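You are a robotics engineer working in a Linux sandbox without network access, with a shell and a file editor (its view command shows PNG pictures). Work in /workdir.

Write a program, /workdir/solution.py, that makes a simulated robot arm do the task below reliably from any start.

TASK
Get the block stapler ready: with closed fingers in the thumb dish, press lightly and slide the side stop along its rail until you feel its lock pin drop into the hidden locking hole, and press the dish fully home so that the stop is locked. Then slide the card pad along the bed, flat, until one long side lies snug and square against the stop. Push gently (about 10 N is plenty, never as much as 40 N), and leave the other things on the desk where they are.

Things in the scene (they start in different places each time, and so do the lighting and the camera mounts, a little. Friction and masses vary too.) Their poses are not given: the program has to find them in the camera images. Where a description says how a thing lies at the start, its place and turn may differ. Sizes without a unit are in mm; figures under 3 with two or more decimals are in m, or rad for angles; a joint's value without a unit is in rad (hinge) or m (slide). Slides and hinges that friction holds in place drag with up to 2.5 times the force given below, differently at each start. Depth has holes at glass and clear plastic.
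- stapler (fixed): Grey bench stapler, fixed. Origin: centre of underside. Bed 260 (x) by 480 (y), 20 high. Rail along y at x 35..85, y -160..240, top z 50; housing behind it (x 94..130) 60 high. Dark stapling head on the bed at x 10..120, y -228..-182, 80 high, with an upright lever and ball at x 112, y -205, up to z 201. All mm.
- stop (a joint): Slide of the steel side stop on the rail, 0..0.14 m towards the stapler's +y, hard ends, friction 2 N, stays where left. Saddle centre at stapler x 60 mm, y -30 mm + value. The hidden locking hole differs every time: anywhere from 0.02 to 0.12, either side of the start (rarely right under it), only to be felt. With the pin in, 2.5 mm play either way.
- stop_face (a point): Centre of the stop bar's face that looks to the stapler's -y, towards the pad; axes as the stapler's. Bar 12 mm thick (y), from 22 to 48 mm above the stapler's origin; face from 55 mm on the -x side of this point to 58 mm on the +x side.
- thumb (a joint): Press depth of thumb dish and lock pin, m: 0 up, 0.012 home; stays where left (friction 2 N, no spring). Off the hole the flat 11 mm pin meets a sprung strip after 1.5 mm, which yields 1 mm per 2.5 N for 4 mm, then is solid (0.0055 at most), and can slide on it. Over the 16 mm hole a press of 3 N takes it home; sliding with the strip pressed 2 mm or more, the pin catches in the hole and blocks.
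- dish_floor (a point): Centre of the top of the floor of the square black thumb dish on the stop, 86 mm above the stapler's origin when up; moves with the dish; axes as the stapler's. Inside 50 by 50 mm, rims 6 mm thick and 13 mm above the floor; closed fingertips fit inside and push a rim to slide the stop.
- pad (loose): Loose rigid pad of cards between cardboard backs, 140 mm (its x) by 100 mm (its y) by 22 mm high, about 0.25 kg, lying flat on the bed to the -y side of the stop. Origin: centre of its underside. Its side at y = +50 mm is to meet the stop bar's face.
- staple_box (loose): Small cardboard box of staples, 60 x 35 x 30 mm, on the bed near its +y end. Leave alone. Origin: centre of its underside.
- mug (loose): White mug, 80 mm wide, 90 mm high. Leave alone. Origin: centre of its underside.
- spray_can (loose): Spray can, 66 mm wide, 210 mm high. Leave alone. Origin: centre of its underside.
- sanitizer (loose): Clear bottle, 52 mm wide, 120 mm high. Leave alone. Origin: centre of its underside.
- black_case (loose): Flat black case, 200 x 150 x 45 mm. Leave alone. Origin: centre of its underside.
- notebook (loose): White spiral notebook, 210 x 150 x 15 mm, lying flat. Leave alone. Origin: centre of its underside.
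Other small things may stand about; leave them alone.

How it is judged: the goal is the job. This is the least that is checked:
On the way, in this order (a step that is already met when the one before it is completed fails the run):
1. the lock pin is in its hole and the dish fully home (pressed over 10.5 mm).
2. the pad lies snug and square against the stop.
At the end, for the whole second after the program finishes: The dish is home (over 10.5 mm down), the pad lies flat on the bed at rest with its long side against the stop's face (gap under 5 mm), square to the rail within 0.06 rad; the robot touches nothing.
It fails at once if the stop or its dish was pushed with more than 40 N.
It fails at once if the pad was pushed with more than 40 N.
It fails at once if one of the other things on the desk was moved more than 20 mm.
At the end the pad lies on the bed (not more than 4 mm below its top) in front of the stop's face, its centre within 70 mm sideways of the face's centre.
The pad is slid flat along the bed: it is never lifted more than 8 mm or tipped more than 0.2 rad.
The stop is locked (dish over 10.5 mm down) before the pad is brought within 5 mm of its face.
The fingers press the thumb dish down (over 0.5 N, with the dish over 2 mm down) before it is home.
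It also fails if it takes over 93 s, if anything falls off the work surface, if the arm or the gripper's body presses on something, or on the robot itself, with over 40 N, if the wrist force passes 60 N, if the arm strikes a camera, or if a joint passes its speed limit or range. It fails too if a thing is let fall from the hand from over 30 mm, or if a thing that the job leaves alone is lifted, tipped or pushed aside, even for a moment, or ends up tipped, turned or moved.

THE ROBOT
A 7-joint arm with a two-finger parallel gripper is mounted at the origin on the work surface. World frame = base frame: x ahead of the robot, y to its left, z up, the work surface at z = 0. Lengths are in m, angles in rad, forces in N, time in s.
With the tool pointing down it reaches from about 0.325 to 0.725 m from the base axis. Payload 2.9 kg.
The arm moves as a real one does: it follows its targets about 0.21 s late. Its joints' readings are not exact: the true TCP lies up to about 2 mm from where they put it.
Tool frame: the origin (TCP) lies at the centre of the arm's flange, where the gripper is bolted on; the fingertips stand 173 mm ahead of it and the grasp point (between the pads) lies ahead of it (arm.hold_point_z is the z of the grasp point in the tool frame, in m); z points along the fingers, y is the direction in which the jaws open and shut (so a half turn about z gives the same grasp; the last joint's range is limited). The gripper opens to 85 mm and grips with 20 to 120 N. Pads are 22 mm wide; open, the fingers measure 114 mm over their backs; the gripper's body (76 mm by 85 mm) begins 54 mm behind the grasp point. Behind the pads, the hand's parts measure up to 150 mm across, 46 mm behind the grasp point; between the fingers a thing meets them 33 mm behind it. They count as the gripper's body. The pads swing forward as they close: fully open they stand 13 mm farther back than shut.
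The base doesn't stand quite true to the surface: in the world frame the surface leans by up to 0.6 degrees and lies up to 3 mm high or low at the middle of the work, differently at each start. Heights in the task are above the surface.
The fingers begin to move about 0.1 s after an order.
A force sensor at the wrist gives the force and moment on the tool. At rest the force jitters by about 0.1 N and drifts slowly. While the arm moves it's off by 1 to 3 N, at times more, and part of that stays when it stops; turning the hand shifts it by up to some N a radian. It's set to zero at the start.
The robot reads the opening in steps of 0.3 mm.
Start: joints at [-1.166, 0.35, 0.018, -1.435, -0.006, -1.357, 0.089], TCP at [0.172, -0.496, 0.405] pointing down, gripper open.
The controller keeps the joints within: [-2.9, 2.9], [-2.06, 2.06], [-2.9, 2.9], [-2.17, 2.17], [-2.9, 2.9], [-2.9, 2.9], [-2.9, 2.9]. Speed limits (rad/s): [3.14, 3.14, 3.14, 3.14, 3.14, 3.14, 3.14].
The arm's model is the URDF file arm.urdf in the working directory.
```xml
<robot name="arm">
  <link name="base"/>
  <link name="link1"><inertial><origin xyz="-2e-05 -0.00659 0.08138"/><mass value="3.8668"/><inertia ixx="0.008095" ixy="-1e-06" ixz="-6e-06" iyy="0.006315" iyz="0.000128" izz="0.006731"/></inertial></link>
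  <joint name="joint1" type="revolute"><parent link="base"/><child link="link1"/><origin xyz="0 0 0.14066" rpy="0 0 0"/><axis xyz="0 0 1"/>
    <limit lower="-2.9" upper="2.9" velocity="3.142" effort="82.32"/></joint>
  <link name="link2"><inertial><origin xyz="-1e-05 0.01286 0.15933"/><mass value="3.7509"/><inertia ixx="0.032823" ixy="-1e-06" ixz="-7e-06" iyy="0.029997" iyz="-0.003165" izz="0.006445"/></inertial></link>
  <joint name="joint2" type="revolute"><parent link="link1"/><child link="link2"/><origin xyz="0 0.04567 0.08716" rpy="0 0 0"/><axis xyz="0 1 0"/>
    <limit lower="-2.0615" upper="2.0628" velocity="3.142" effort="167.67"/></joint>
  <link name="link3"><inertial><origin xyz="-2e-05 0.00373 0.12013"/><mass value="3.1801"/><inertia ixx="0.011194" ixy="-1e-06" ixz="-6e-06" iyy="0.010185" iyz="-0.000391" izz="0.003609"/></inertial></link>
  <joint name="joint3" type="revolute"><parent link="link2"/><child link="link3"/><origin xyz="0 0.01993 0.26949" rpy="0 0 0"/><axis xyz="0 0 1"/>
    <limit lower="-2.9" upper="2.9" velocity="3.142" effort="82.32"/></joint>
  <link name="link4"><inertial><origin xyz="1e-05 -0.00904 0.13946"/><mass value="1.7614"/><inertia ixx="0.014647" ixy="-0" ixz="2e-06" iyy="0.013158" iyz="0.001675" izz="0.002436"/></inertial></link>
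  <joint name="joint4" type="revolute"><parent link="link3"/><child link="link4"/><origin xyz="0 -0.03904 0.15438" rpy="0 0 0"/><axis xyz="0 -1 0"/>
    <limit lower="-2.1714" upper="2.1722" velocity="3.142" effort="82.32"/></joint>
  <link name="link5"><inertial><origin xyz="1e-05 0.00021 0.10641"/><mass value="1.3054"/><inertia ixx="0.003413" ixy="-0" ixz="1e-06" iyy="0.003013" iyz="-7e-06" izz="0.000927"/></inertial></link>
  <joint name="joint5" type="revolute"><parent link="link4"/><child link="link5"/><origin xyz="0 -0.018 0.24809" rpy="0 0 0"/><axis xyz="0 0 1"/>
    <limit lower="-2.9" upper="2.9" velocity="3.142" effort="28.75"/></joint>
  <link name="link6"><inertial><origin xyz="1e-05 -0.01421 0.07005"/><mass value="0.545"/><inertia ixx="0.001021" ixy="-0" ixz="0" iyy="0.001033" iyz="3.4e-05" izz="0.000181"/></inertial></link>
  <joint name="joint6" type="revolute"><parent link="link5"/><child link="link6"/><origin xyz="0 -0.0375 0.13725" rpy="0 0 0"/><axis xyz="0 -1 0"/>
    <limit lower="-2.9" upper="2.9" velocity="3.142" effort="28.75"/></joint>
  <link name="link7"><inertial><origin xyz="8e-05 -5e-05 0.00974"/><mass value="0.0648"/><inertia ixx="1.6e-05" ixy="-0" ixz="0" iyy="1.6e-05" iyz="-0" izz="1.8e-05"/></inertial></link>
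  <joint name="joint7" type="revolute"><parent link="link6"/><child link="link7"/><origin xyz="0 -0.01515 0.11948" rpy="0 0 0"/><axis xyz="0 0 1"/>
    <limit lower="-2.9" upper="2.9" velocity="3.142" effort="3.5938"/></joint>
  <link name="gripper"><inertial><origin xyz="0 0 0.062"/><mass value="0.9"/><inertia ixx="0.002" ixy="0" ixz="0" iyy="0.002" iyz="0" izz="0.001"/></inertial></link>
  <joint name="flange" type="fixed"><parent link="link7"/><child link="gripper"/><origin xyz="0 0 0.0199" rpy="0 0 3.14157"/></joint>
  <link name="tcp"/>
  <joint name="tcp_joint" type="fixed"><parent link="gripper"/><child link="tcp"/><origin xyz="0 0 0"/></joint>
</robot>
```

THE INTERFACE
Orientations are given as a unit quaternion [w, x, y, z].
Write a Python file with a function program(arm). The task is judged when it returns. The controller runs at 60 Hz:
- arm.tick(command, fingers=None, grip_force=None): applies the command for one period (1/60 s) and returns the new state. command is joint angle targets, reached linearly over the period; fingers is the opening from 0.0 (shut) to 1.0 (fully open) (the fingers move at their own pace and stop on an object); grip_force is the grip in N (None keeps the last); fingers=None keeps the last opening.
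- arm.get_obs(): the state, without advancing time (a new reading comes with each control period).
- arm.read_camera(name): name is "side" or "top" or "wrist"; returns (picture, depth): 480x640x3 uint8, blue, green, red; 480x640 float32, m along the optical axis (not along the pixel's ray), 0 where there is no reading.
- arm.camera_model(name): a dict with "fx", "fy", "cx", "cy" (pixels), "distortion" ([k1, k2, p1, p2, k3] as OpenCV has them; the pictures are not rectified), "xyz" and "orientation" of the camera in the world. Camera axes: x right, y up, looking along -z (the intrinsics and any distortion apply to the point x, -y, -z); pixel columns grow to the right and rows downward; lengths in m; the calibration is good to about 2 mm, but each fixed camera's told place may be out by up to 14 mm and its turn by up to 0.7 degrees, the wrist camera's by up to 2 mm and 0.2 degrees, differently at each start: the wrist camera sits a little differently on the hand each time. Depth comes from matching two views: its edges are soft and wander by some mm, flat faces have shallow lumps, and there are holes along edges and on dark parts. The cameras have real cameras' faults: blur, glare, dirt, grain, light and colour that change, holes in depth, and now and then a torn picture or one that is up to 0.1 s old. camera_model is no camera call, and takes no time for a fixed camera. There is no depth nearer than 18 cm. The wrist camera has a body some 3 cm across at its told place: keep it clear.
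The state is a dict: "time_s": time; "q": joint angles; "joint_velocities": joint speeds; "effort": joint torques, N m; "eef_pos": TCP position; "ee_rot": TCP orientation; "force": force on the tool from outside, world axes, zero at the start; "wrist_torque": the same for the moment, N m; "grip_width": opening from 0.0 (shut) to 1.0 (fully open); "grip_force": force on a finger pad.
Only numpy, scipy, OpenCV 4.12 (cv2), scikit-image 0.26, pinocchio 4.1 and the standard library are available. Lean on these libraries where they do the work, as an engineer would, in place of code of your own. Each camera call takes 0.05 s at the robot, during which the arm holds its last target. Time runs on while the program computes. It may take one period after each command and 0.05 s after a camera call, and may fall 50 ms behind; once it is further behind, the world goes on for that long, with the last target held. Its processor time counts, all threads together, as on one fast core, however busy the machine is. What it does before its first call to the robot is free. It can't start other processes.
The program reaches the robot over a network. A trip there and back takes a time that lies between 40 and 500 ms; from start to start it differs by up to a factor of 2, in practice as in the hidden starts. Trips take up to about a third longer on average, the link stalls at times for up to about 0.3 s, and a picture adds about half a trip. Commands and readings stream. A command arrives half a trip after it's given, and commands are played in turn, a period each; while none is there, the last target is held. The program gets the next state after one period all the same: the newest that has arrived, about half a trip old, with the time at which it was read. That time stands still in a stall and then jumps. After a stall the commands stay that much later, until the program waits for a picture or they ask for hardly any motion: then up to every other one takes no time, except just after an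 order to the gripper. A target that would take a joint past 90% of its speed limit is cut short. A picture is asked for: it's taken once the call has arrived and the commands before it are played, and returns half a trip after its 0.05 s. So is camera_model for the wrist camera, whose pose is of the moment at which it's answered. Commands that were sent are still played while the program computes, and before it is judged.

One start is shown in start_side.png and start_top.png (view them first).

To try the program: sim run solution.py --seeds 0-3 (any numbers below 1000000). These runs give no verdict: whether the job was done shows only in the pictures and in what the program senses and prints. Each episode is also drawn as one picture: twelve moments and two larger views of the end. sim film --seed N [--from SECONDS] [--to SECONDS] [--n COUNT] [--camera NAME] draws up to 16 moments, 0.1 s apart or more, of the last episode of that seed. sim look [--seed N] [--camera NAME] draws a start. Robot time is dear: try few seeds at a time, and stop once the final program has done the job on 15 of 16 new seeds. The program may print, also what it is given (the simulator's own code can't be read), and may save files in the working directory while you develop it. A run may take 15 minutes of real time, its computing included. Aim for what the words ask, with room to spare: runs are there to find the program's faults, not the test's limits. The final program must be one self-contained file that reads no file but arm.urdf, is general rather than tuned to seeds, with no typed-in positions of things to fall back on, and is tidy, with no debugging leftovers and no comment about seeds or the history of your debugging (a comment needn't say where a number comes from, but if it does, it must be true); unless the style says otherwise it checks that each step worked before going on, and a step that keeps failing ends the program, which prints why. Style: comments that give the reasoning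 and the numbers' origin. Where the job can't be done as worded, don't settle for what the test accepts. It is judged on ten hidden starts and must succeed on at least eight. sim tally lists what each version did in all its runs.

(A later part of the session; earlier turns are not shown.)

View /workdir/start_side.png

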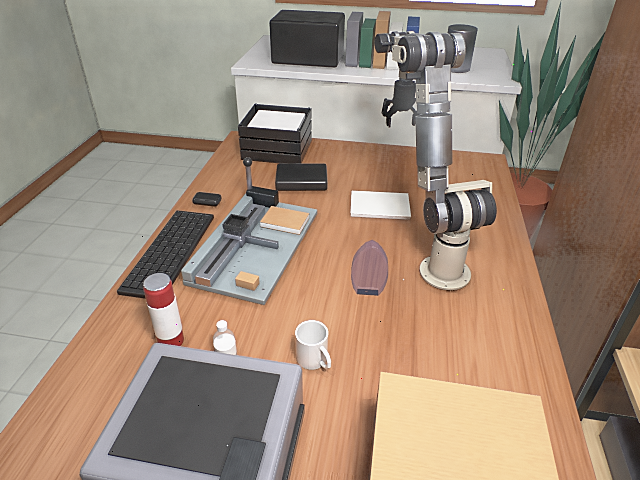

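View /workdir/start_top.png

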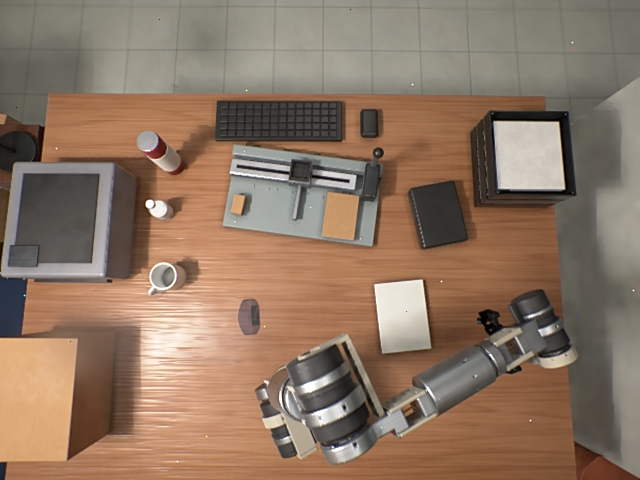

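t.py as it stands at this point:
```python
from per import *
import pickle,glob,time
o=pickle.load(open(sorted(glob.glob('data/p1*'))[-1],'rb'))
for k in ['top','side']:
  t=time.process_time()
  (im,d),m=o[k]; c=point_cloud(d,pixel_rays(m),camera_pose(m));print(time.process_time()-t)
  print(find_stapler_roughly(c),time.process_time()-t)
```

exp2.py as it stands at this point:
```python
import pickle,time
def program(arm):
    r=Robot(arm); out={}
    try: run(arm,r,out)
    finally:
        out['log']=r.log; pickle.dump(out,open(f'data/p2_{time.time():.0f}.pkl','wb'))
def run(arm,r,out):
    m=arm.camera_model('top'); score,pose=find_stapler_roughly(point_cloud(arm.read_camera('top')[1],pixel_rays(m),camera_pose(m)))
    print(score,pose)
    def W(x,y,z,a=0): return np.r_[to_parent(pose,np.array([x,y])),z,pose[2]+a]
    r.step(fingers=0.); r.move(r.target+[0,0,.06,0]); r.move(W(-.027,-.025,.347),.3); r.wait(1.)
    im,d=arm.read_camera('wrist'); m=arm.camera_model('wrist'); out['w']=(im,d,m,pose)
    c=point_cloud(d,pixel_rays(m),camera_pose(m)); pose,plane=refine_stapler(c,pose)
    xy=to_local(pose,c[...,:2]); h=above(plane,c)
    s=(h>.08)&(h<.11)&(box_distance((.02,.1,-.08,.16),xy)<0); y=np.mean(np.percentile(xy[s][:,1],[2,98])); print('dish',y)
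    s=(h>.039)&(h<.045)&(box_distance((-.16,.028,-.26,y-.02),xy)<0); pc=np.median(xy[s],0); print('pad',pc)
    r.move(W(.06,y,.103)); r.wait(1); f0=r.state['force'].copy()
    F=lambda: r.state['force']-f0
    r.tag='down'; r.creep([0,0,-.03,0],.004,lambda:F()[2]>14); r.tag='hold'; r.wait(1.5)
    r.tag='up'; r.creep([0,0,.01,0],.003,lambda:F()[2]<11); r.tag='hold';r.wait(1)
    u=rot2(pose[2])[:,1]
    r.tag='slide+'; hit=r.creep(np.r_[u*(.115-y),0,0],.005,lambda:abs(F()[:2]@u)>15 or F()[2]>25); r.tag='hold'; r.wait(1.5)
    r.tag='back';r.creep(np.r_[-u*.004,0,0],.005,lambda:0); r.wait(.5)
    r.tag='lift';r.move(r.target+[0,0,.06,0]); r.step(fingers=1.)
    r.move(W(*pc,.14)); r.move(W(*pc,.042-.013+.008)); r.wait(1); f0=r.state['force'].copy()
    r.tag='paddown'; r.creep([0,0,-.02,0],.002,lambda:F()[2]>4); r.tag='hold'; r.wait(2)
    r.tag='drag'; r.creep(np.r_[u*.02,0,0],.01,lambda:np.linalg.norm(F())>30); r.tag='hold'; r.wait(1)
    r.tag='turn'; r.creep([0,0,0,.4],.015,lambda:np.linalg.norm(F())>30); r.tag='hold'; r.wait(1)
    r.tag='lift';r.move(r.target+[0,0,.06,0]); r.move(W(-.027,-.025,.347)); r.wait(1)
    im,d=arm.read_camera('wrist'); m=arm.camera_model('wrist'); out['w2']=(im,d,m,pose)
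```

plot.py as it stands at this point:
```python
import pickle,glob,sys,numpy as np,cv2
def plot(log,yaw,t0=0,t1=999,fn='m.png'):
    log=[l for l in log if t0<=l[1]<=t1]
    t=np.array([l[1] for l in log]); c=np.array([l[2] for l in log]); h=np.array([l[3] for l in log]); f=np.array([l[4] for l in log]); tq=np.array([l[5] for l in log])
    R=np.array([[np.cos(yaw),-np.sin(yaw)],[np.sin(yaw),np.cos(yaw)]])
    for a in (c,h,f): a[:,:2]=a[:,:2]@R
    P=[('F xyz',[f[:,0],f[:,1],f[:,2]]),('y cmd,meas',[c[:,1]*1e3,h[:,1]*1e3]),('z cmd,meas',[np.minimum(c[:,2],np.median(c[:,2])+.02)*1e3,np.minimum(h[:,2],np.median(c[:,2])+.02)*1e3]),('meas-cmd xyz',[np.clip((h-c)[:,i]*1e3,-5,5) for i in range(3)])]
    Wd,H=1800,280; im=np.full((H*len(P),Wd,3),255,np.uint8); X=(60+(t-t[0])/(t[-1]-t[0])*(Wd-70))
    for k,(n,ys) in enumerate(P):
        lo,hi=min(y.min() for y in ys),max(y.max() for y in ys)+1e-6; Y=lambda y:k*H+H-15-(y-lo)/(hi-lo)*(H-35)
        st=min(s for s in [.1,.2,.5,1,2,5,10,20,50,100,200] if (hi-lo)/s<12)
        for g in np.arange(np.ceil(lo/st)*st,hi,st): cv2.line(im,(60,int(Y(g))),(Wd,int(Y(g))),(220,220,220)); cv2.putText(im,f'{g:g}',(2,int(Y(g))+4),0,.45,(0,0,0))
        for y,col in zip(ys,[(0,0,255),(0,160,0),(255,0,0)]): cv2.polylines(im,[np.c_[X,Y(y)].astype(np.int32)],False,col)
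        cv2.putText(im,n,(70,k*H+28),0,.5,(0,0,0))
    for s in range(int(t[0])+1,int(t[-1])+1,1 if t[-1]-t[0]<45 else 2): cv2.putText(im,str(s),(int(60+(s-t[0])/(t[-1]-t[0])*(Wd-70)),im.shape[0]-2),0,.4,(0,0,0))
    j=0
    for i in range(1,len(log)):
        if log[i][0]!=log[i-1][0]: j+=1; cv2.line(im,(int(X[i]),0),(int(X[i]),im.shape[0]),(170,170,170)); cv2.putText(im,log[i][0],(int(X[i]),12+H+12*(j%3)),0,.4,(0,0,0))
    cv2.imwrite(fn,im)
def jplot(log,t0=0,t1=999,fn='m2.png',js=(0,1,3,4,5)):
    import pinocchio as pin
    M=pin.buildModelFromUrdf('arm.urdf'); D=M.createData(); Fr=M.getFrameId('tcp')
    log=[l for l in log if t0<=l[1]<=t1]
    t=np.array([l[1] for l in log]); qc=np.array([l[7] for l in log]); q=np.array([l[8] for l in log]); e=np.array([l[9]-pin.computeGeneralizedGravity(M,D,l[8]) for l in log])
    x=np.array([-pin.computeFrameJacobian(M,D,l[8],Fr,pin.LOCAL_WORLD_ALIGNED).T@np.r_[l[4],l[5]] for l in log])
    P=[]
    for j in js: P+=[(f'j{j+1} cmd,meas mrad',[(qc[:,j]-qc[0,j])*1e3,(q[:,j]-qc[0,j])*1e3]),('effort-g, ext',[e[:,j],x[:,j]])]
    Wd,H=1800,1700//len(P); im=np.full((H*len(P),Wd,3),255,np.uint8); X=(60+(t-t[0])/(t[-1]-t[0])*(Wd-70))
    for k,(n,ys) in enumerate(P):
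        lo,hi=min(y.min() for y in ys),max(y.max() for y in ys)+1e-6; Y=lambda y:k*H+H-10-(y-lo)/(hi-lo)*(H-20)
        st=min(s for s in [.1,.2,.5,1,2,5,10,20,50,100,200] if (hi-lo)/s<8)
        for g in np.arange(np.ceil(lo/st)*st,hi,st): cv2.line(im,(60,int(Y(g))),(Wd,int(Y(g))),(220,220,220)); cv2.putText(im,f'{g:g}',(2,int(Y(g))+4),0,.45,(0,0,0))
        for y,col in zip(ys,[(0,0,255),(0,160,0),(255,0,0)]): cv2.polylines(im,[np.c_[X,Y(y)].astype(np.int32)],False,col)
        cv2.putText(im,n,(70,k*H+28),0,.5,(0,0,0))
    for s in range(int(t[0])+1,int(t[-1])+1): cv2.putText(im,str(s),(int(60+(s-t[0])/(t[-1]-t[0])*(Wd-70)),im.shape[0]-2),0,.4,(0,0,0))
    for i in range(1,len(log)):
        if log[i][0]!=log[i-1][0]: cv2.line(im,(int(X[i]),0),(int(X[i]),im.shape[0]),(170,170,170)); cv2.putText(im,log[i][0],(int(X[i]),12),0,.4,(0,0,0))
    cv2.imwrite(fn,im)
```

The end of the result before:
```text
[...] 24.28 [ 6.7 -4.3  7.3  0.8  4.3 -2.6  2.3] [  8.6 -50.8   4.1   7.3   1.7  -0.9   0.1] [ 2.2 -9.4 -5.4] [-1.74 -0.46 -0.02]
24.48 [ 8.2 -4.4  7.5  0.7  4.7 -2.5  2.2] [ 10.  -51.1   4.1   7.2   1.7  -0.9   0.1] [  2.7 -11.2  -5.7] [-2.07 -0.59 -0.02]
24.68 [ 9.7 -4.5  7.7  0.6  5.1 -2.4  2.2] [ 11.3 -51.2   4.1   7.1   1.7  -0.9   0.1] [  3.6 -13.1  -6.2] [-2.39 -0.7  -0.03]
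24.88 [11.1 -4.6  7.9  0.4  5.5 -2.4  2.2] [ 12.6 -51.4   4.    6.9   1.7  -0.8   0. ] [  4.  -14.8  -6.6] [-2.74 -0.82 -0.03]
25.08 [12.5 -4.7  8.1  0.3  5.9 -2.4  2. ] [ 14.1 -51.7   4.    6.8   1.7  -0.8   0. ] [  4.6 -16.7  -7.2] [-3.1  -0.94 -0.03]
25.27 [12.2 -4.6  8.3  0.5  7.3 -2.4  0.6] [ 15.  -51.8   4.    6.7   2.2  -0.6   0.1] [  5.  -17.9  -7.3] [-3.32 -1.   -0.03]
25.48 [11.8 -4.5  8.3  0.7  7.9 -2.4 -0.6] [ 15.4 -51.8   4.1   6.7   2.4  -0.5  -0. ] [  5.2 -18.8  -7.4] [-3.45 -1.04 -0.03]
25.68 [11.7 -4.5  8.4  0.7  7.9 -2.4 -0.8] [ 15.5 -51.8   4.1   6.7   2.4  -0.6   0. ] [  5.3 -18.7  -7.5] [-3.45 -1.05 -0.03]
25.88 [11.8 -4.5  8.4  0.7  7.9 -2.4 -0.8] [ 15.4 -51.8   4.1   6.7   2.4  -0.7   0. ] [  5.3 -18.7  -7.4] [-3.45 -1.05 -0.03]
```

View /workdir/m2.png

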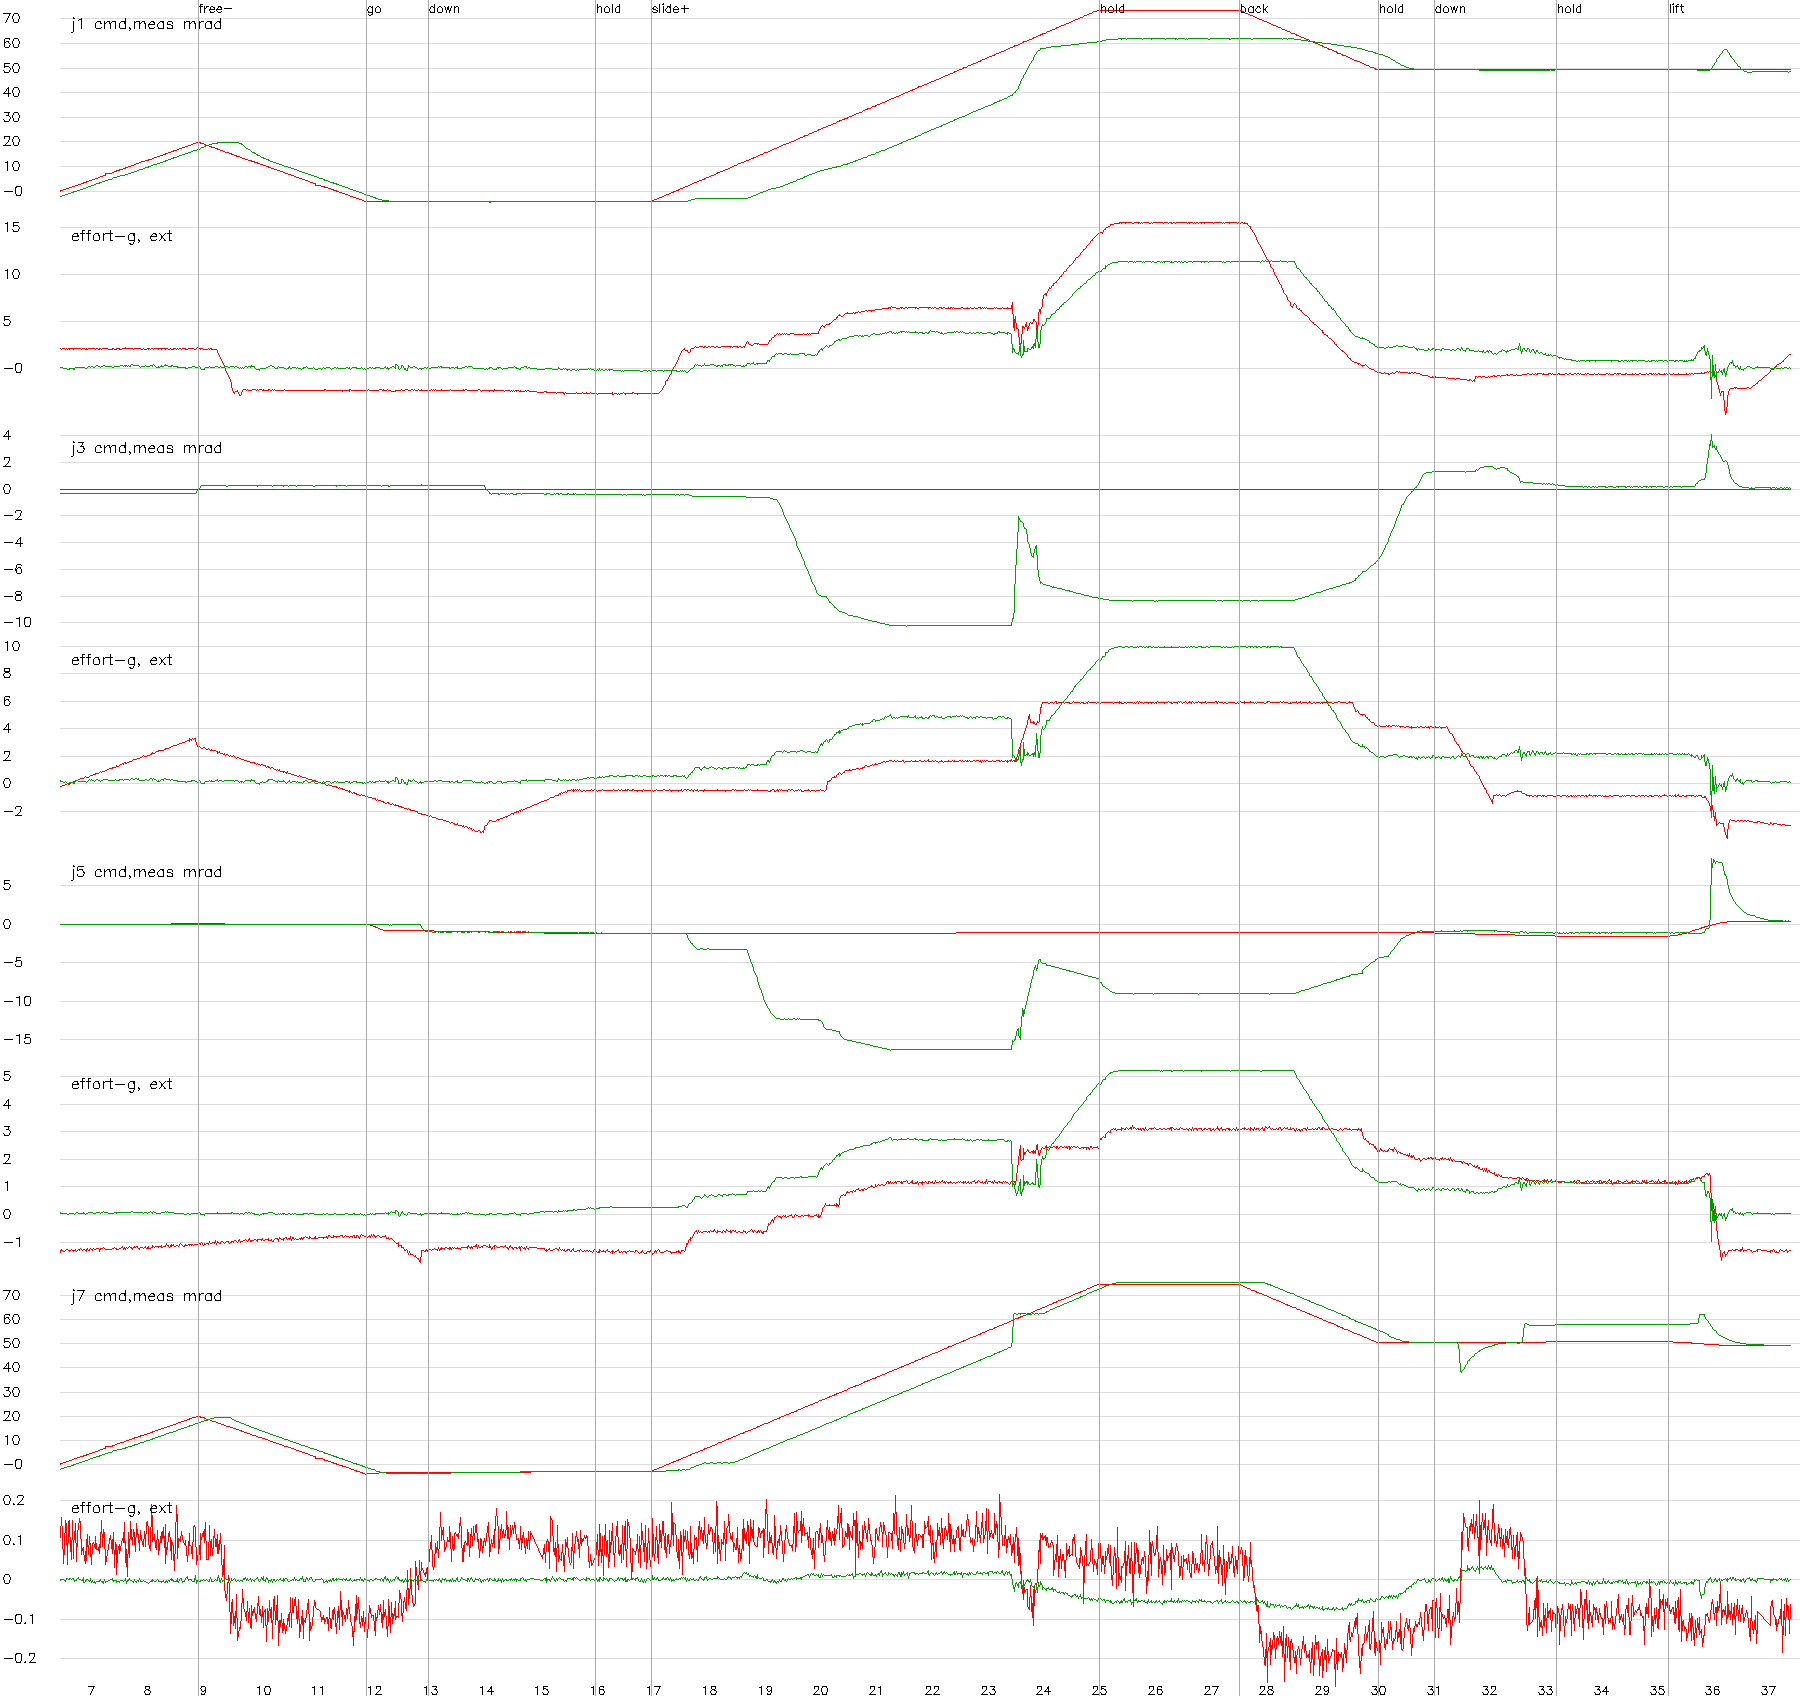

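```bash
cd /workdir; cat >> fine.py <<'E'

def find_pad(cloud, pose, plane, face_y):
    xy = to_local(pose, cloud[..., :2]); h = above(plane, cloud)
    mask = (np.abs(h - PAD_Z) < 0.005) & (box_distance((-0.22, 0.032, -0.29, face_y), xy) < 0)
    mask = cv2.morphologyEx(mask.astype(np.uint8), cv2.MORPH_OPEN, np.ones((9, 9), np.uint8))
    n, labels, stats, _ = cv2.connectedComponentsWithStats(mask)
    blob = labels == 1 + np.argmax(stats[1:, cv2.CC_STAT_AREA])
    centre, size, angle = cv2.minAreaRect(xy[blob].astype(np.float32))
    guess = np.r_[centre, np.radians(angle) - (np.pi / 2 if size[0] < size[1] else 0)]
    pts = outline(blob, xy)
    p = least_squares(lambda p: box_distance(PAD, to_local(p, pts)), guess, loss="cauchy", f_scale=0.002).x
    print('pad', p.round(4), np.round(size,4), np.median(box_distance(PAD, to_local(p, pts))).round(4))
    return p
E
python - <<'E'
s=open('exp2.py').read()
a=s.index("    s=(h>.039)")
s=s[:a]+'''    u=rot2(pose[2])[:,1]; p=find_pad(c,pose,plane,y-.012)
    a=(p[2]+np.pi/2+np.pi/2)%np.pi-np.pi/2
    r.step(fingers=1.); r.move(W(*p[:2],.06,a)); r.move(W(*p[:2],.042-.013+.006,a),.05); r.wait(.7); f0=r.state['force'].copy()
    F=lambda: r.state['force']-f0
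    r.tag='paddown'; r.creep([0,0,-.02,0],.003,lambda:F()[2]>4); r.tag='hold'; r.wait(1)
    turn=-((p[2]+np.pi/2)%np.pi-np.pi/2)
    d=W(-.06,p[1],0)-r.target
    r.tag='turn'; r.creep([d[0],d[1],0,turn],.02,lambda:np.linalg.norm(F())>30); r.tag='hold'; r.wait(1)
    r.tag='lift';r.move(r.target+[0,0,.04,0],.06); r.move(W(-.027,-.025,.347)); r.wait(1)
    im,d=arm.read_camera('wrist'); m=arm.camera_model('wrist'); out['w2']=(im,d,m,pose)
    c=point_cloud(d,pixel_rays(m),camera_pose(m));p=find_pad(c,pose,plane,y-.012); print('turned',turn)
    r.step(fingers=0.); r.move(W(-.06,y+.055,.13)); r.move(W(.06,-.10,.13)); r.move(W(.06,-.10,.056),.1); r.wait(.7); f0=r.state['force'].copy()
    r.tag='down'; r.creep([0,0,-.02,0],.003,lambda:F()[2]>3); r.tag='hold'; r.wait(.5)
    r.tag='slip'; r.creep(np.r_[-u*.035,0,0],.012,lambda:np.linalg.norm(F())>25); r.move(r.target+[0,0,.04,0])
'''
open('exp4.py','w').write(s)
E
sed -i "s/P=\[('F xyz',\[f\[:,0\],f\[:,1\],f\[:,2\]\]),/P=[('F xyz',[f[:,0],f[:,1],f[:,2]]),('Tz',[tq[:,2]]),/" plot.py
cat per.py rob.py fine.py exp4.py > probe4.py
sim run probe4.py --seeds 41; python -c "
from plot import *
o=pickle.load(open(sorted(glob.glob('data/p2*'))[-1],'rb')); plot(o['log'],o['w2'][3][2],6)
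cv2.imwrite('m2.png',np.hstack([o['w'][0],o['w2'][0]]))"
```

View /workdir/m.png

View /workdir/m2.png

```text
seed 41: ran (25.65 s, 0.6 s of it while the program computed)
  peaks (forces smoothed over 0.04 s; joint_speed as a share of its limit): {'wrist_N': 27.93, 'joint_speed': 0.34}
  printed:
    0.8106706142425537 [0.512      0.008      0.13962634]
    stapler [0.51540859 0.00113836 0.1313496 ] [-0.00043116 -0.0102427   0.00195237] [(871, np.float64(-0.0009), np.float64(0.89)), (841, np.float64(-0.0017), np.float64(0.85)), (336, np.float64(-0.0018), np.float64(0.64))]
    dish 0.0906996607416321
    pad [-0.0564 -0.1032  1.3333] [0.1432 0.1018] -0.0005
    pad [-0.0568 -0.098   0.2047] [0.142  0.1025] -0.0005
    turned -1.3333276600701982
seed 41 drawn, picture: /workdir/pics/film_4_41.png
1 run
```

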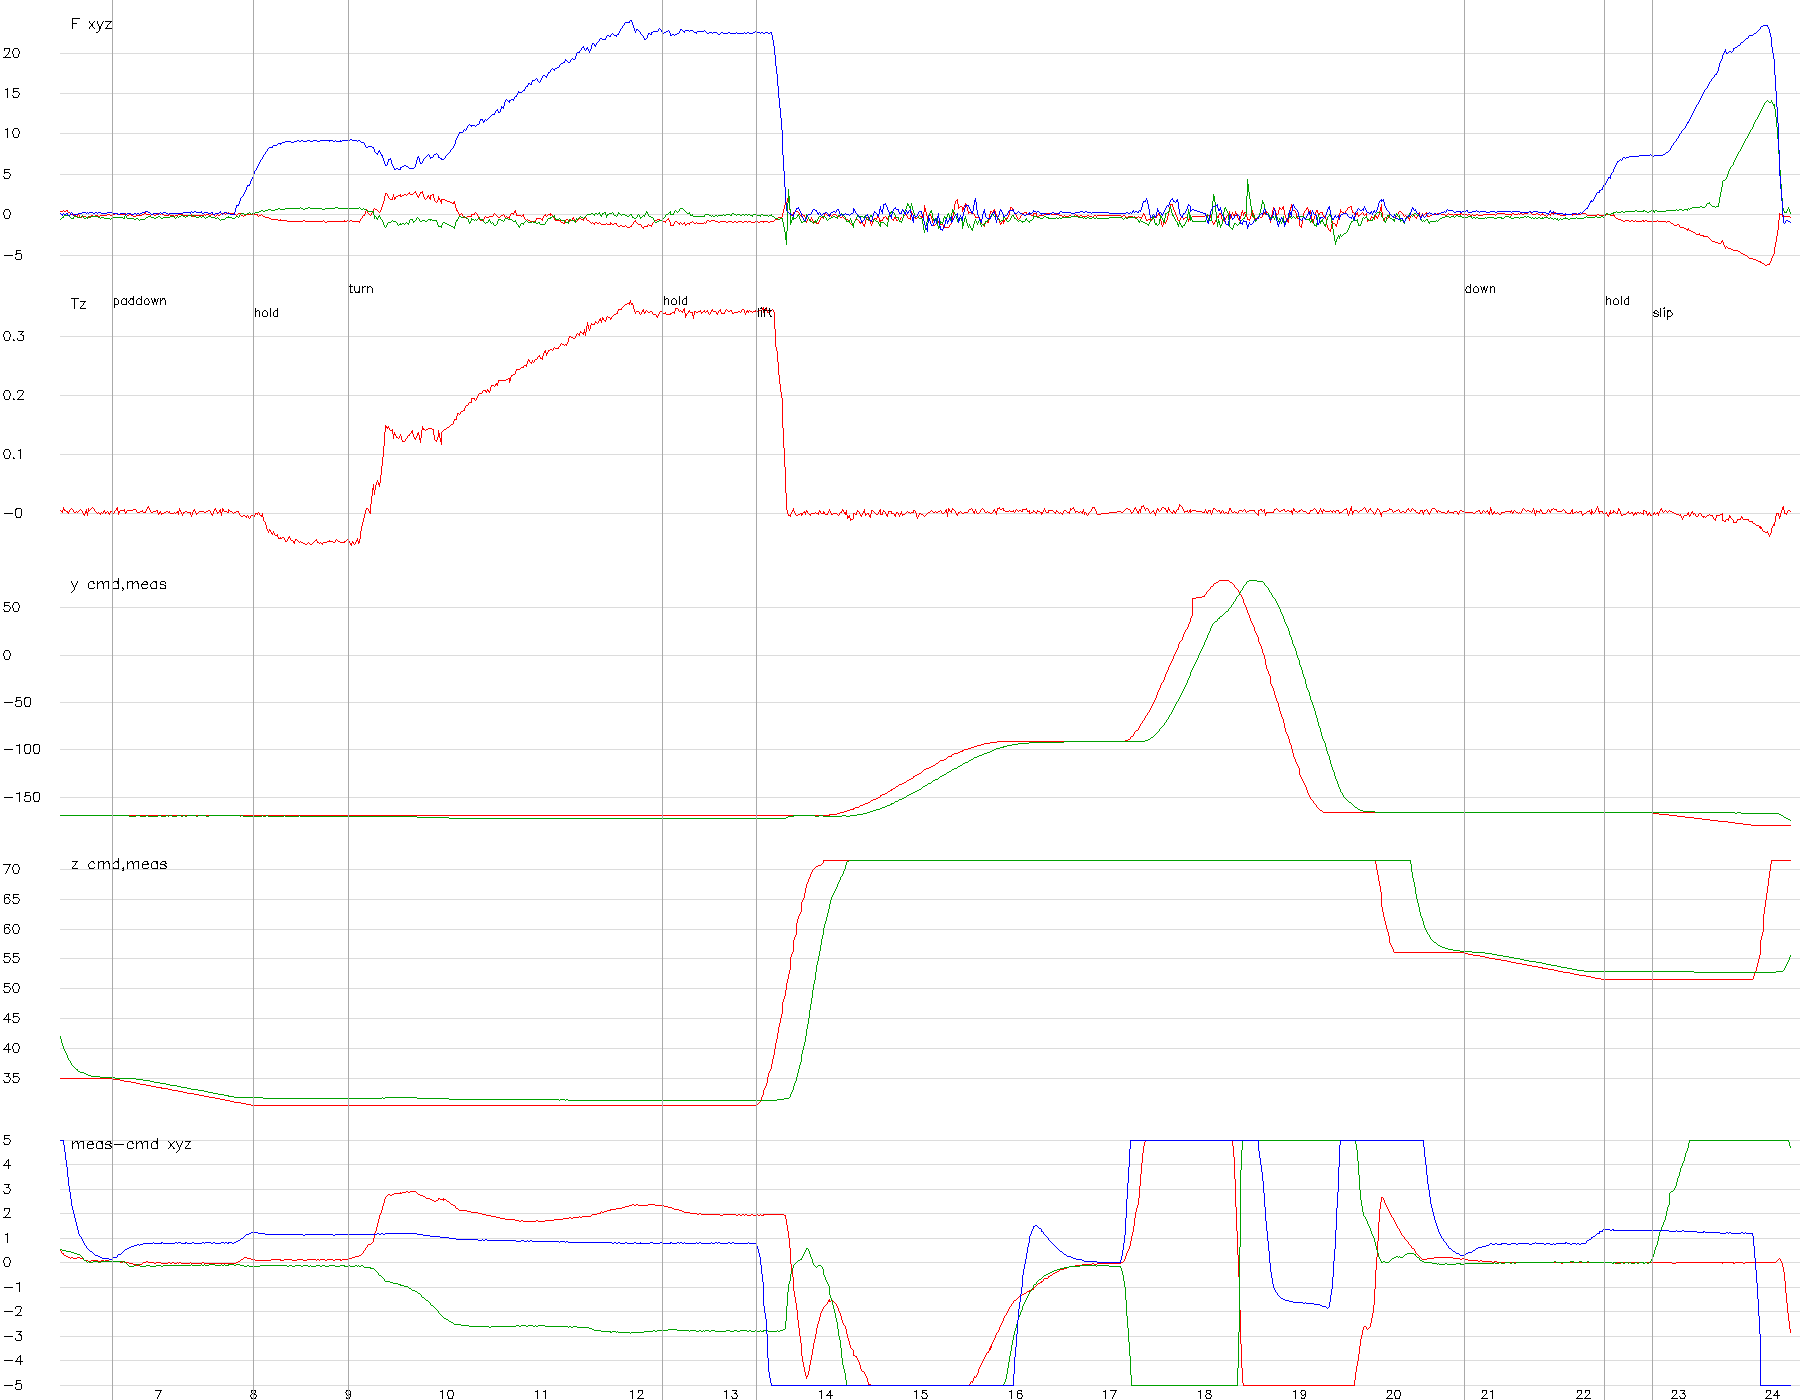

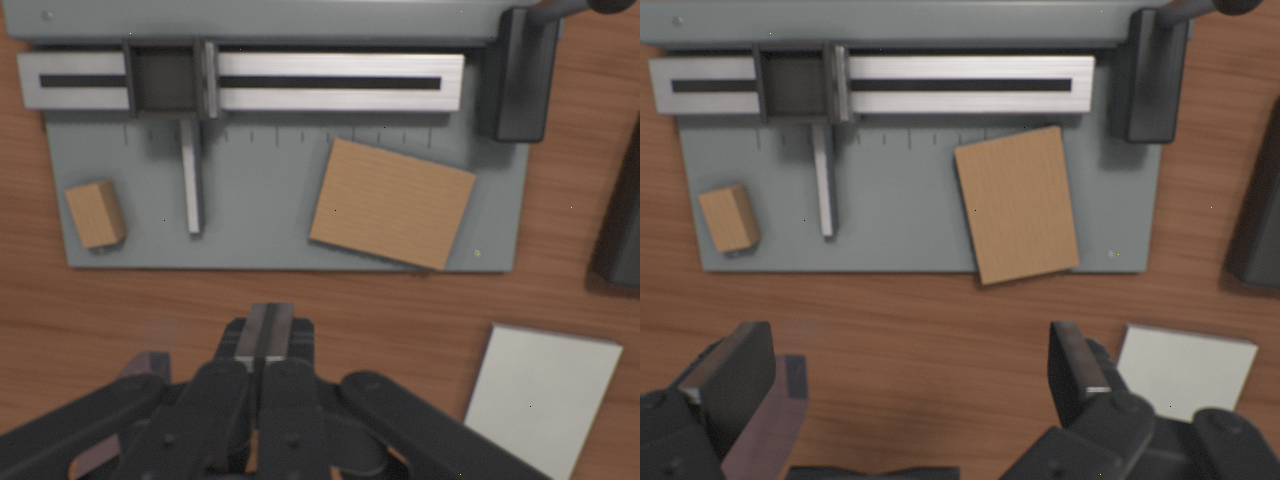

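```bash
cd /workdir; cat per.py fine.py > lib.py; cat > t.py <<'E'
from lib import *
import pickle,glob
ims=[]
fs=sorted(glob.glob('data/p2*'))
for f,k in [(fs[0],'w'),(fs[0],'w2'),(fs[2],'w'),(fs[2],'w2')]:
    im,d,m,pose=pickle.load(open(f,'rb'))[k]
    c=point_cloud(d,pixel_rays(m),camera_pose(m)); pose,plane=refine_stapler(c,pose)
    xy=to_local(pose,c[...,:2]); h=above(plane,c); ok=np.isfinite(h); xy=xy[ok]; h=h[ok]
    b=(h>.044)&(h<.052)&(box_distance((-.07,.015,-.05,.15),xy)<0); yb=np.median(xy[b,1]); print('bar',yb,np.percentile(xy[b,1],[2,98])-yb,np.median(h[b]))
    b=(h>.044)&(h<.052)&(box_distance((-.12,.015,yb-.01,yb+.01),xy)<0); print('barx',np.percentile(xy[b,0],1))
    i=((.14-xy[:,0])*1000).astype(int); j=((yb+.08-xy[:,1])*1000).astype(int); g=(i>=0)&(i<240)&(j>=0)&(j<160)
    H=np.full((240,160),-1.); np.maximum.at(H,(i[g],j[g]),h[g])
    v=cv2.applyColorMap(np.clip((H-.015)/.09*255,0,255).astype(np.uint8),cv2.COLORMAP_TURBO); v[H<-.5]=0; v=cv2.resize(v,None,fx=3,fy=3,interpolation=0); v[:,240]=255; v[240]=255; ims.append(v)
    Hn=np.where(H<-.5,np.nan,H); print('y prof',[(80-j,int(np.nan_to_num(np.nanmedian(Hn[62:98,j]))*1000)) for j in range(40,130,2)])
    print('x prof',[(140-i,int(np.nan_to_num(np.nanmedian(Hn[i,62:98]))*1000)) for i in range(40,126,2)])
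cv2.imwrite('m.png',np.hstack(ims))
E
python t.py 2>/dev/null; sim film --seed 3 --from 20 --to 36 --n 4 --camera side
```

View /workdir/m.png

View /workdir/pics/film_3_3.png

```text
stapler [ 0.55892146 -0.08880603  0.03337265] [ 0.00711465  0.00578113 -0.00398185] [(1319, np.float64(-0.0012), np.float64(0.74)), (804, np.float64(-0.0019), np.float64(0.78)), (315, np.float64(-0.0022), np.float64(0.63))]
bar 0.013816222965284617 [-0.00525507  0.00552221] 0.04753620477062215
barx -0.08090058929857671
y prof [(40, 0), (38, 0), (36, 0), (34, 0), (32, 0), (30, 99), (28, 98), (26, 98), (24, 90), (22, 86), (20, 86), (18, 86), (16, 86), (14, 86), (12, 86), (10, 86), (8, 86), (6, 86), (4, 86), (2, 86), (0, 86), (-2, 86), (-4, 86), (-6, 86), (-8, 86), (-10, 86), (-12, 86), (-14, 86), (-16, 86), (-18, 86), (-20, 86), (-22, 87), (-24, 96), (-26, 98), (-28, 98), (-30, 95), (-32, 67), (-34, 62), (-36, 52), (-38, 50), (-40, 50), (-42, 50), (-44, 50), (-46, 50), (-48, 50)]
x prof [(100, 59), (98, 59), (96, 59), (94, 61), (92, 80), (90, 94), (88, 98), (86, 98), (84, 96), (82, 86), (80, 86), (78, 86), (76, 85), (74, 85), (72, 85), (70, 85), (68, 86), (66, 85), (64, 86), (62, 86), (60, 86), (58, 86), (56, 86), (54, 86), (52, 86), (50, 86), (48, 86), (46, 85), (44, 86), (42, 85), (40, 86), (38, 85), (36, 86), (34, 89), (32, 97), (30, 98), (28, 96), (26, 78), (24, 58), (22, 47), (20, 47), (18, 22), (16, 21)]
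stapler [ 0.55870156 -0.08863819  0.03088624] [ 0.00733794  0.00572974 -0.00413332] [(883, np.float64(-0.0014), np.float64(0.72)), (851, np.float64(-0.0016), np.float64(0.73)), (316, np.float64(-0.0024), np.float64(0.61))]
bar 0.04152051224173356 [-0.00529234  0.00581861] 0.04766930299497722
barx -0.0791493695795479
y prof [(40, 0), (38, 0), (36, 0), (34, 0), (32, 0), (30, 98), (28, 98), (26, 95), (24, 86), (22, 85), (20, 86), (18, 86), (16, 85), (14, 85), (12, 85), (10, 85), (8, 85), (6, 86), (4, 85), (2, 85), (0, 85), (-2, 86), (-4, 86), (-6, 86), (-8, 86), (-10, 86), (-12, 85), (-14, 85), (-16, 85), (-18, 85), (-20, 86), (-22, 89), (-24, 96), (-26, 97), (-28, 98), (-30, 94), (-32, 64), (-34, 54), (-36, 50), (-38, 50), (-40, 50), (-42, 50), (-44, 50), (-46, 49), (-48, 50)]
x prof [(100, 59), (98, 59), (96, 61), (94, 0), (92, 87), (90, 94), (88, 98), (86, 98), (84, 88), (82, 85), (80, 85), (78, 85), (76, 85), (74, 86), (72, 86), (70, 85), (68, 86), (66, 85), (64, 85), (62, 85), (60, 85), (58, 85), (56, 85), (54, 86), (52, 85), (50, 86), (48, 86), (46, 85), (44, 85), (42, 85), (40, 85), (38, 86), (36, 86), (34, 93), (32, 98), (30, 97), (28, 91), (26, 73), (24, 54), (22, 32), (20, 22), (18, 20), (16, 20)]
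stapler [0.51540859 0.00113836 0.1313496 ] [-0.00043116 -0.0102427   0.00195237] [(871, np.float64(-0.0009), np.float64(0.89)), (841, np.float64(-0.0017), np.float64(0.85)), (336, np.float64(-0.0018), np.float64(0.64))]
bar 0.09050242335106695 [-0.00541505  0.00571149] 0.047508608467132236
barx -0.08055863624435775
y prof [(40, 0), (38, 0), (36, 0), (34, 0), (32, 99), (30, 98), (28, 98), (26, 86), (24, 85), (22, 85), (20, 85), (18, 85), (16, 85), (14, 85), (12, 85), (10, 85), (8, 85), (6, 85), (4, 85), (2, 85), (0, 85), (-2, 85), (-4, 85), (-6, 85), (-8, 85), (-10, 85), (-12, 85), (-14, 85), (-16, 85), (-18, 86), (-20, 89), (-22, 94), (-24, 98), (-26, 98), (-28, 98), (-30, 91), (-32, 65), (-34, 55), (-36, 50), (-38, 50), (-40, 50), (-42, 49), (-44, 49), (-46, 50), (-48, 50)]
x prof [(100, 59), (98, 60), (96, 67), (94, 79), (92, 90), (90, 96), (88, 98), (86, 98), (84, 87), (82, 85), (80, 85), (78, 85), (76, 85), (74, 85), (72, 85), (70, 85), (68, 85), (66, 85), (64, 85), (62, 85), (60, 85), (58, 85), (56, 85), (54, 85), (52, 85), (50, 85), (48, 85), (46, 85), (44, 85), (42, 85), (40, 86), (38, 86), (36, 87), (34, 95), (32, 98), (30, 96), (28, 89), (26, 56), (24, 48), (22, 27), (20, 25), (18, 34), (16, 27)]
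stapler [0.51547143 0.00074566 0.13002174] [-9.90363426e-05 -1.03278111e-02  1.83412836e-03] [(855, np.float64(-0.0008), np.float64(0.88)), (828, np.float64(-0.0015), np.float64(0.85)), (325, np.float64(-0.0023), np.float64(0.6))]
bar 0.09092430891269777 [-0.00527947  0.00557077] 0.047492270581487195
barx -0.08071686781046576
y prof [(40, 0), (38, 0), (36, 0), (34, 0), (32, 98), (30, 98), (28, 98), (26, 96), (24, 86), (22, 85), (20, 85), (18, 85), (16, 85), (14, 85), (12, 85), (10, 85), (8, 85), (6, 85), (4, 85), (2, 85), (0, 85), (-2, 85), (-4, 85), (-6, 85), (-8, 85), (-10, 85), (-12, 85), (-14, 85), (-16, 85), (-18, 86), (-20, 88), (-22, 95), (-24, 97), (-26, 98), (-28, 98), (-30, 67), (-32, 66), (-34, 62), (-36, 50), (-38, 49), (-40, 49), (-42, 50), (-44, 49), (-46, 49), (-48, 50)]
x prof [(100, 59), (98, 59), (96, 63), (94, 74), (92, 87), (90, 96), (88, 98), (86, 98), (84, 91), (82, 86), (80, 85), (78, 85), (76, 85), (74, 85), (72, 85), (70, 85), (68, 85), (66, 85), (64, 85), (62, 85), (60, 85), (58, 85), (56, 85), (54, 85), (52, 85), (50, 85), (48, 85), (46, 85), (44, 85), (42, 85), (40, 85), (38, 85), (36, 87), (34, 94), (32, 98), (30, 98), (28, 87), (26, 60), (24, 39), (22, 42), (20, 26), (18, 41), (16, 29)]
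picture: /workdir/pics/part_0_3.png
```

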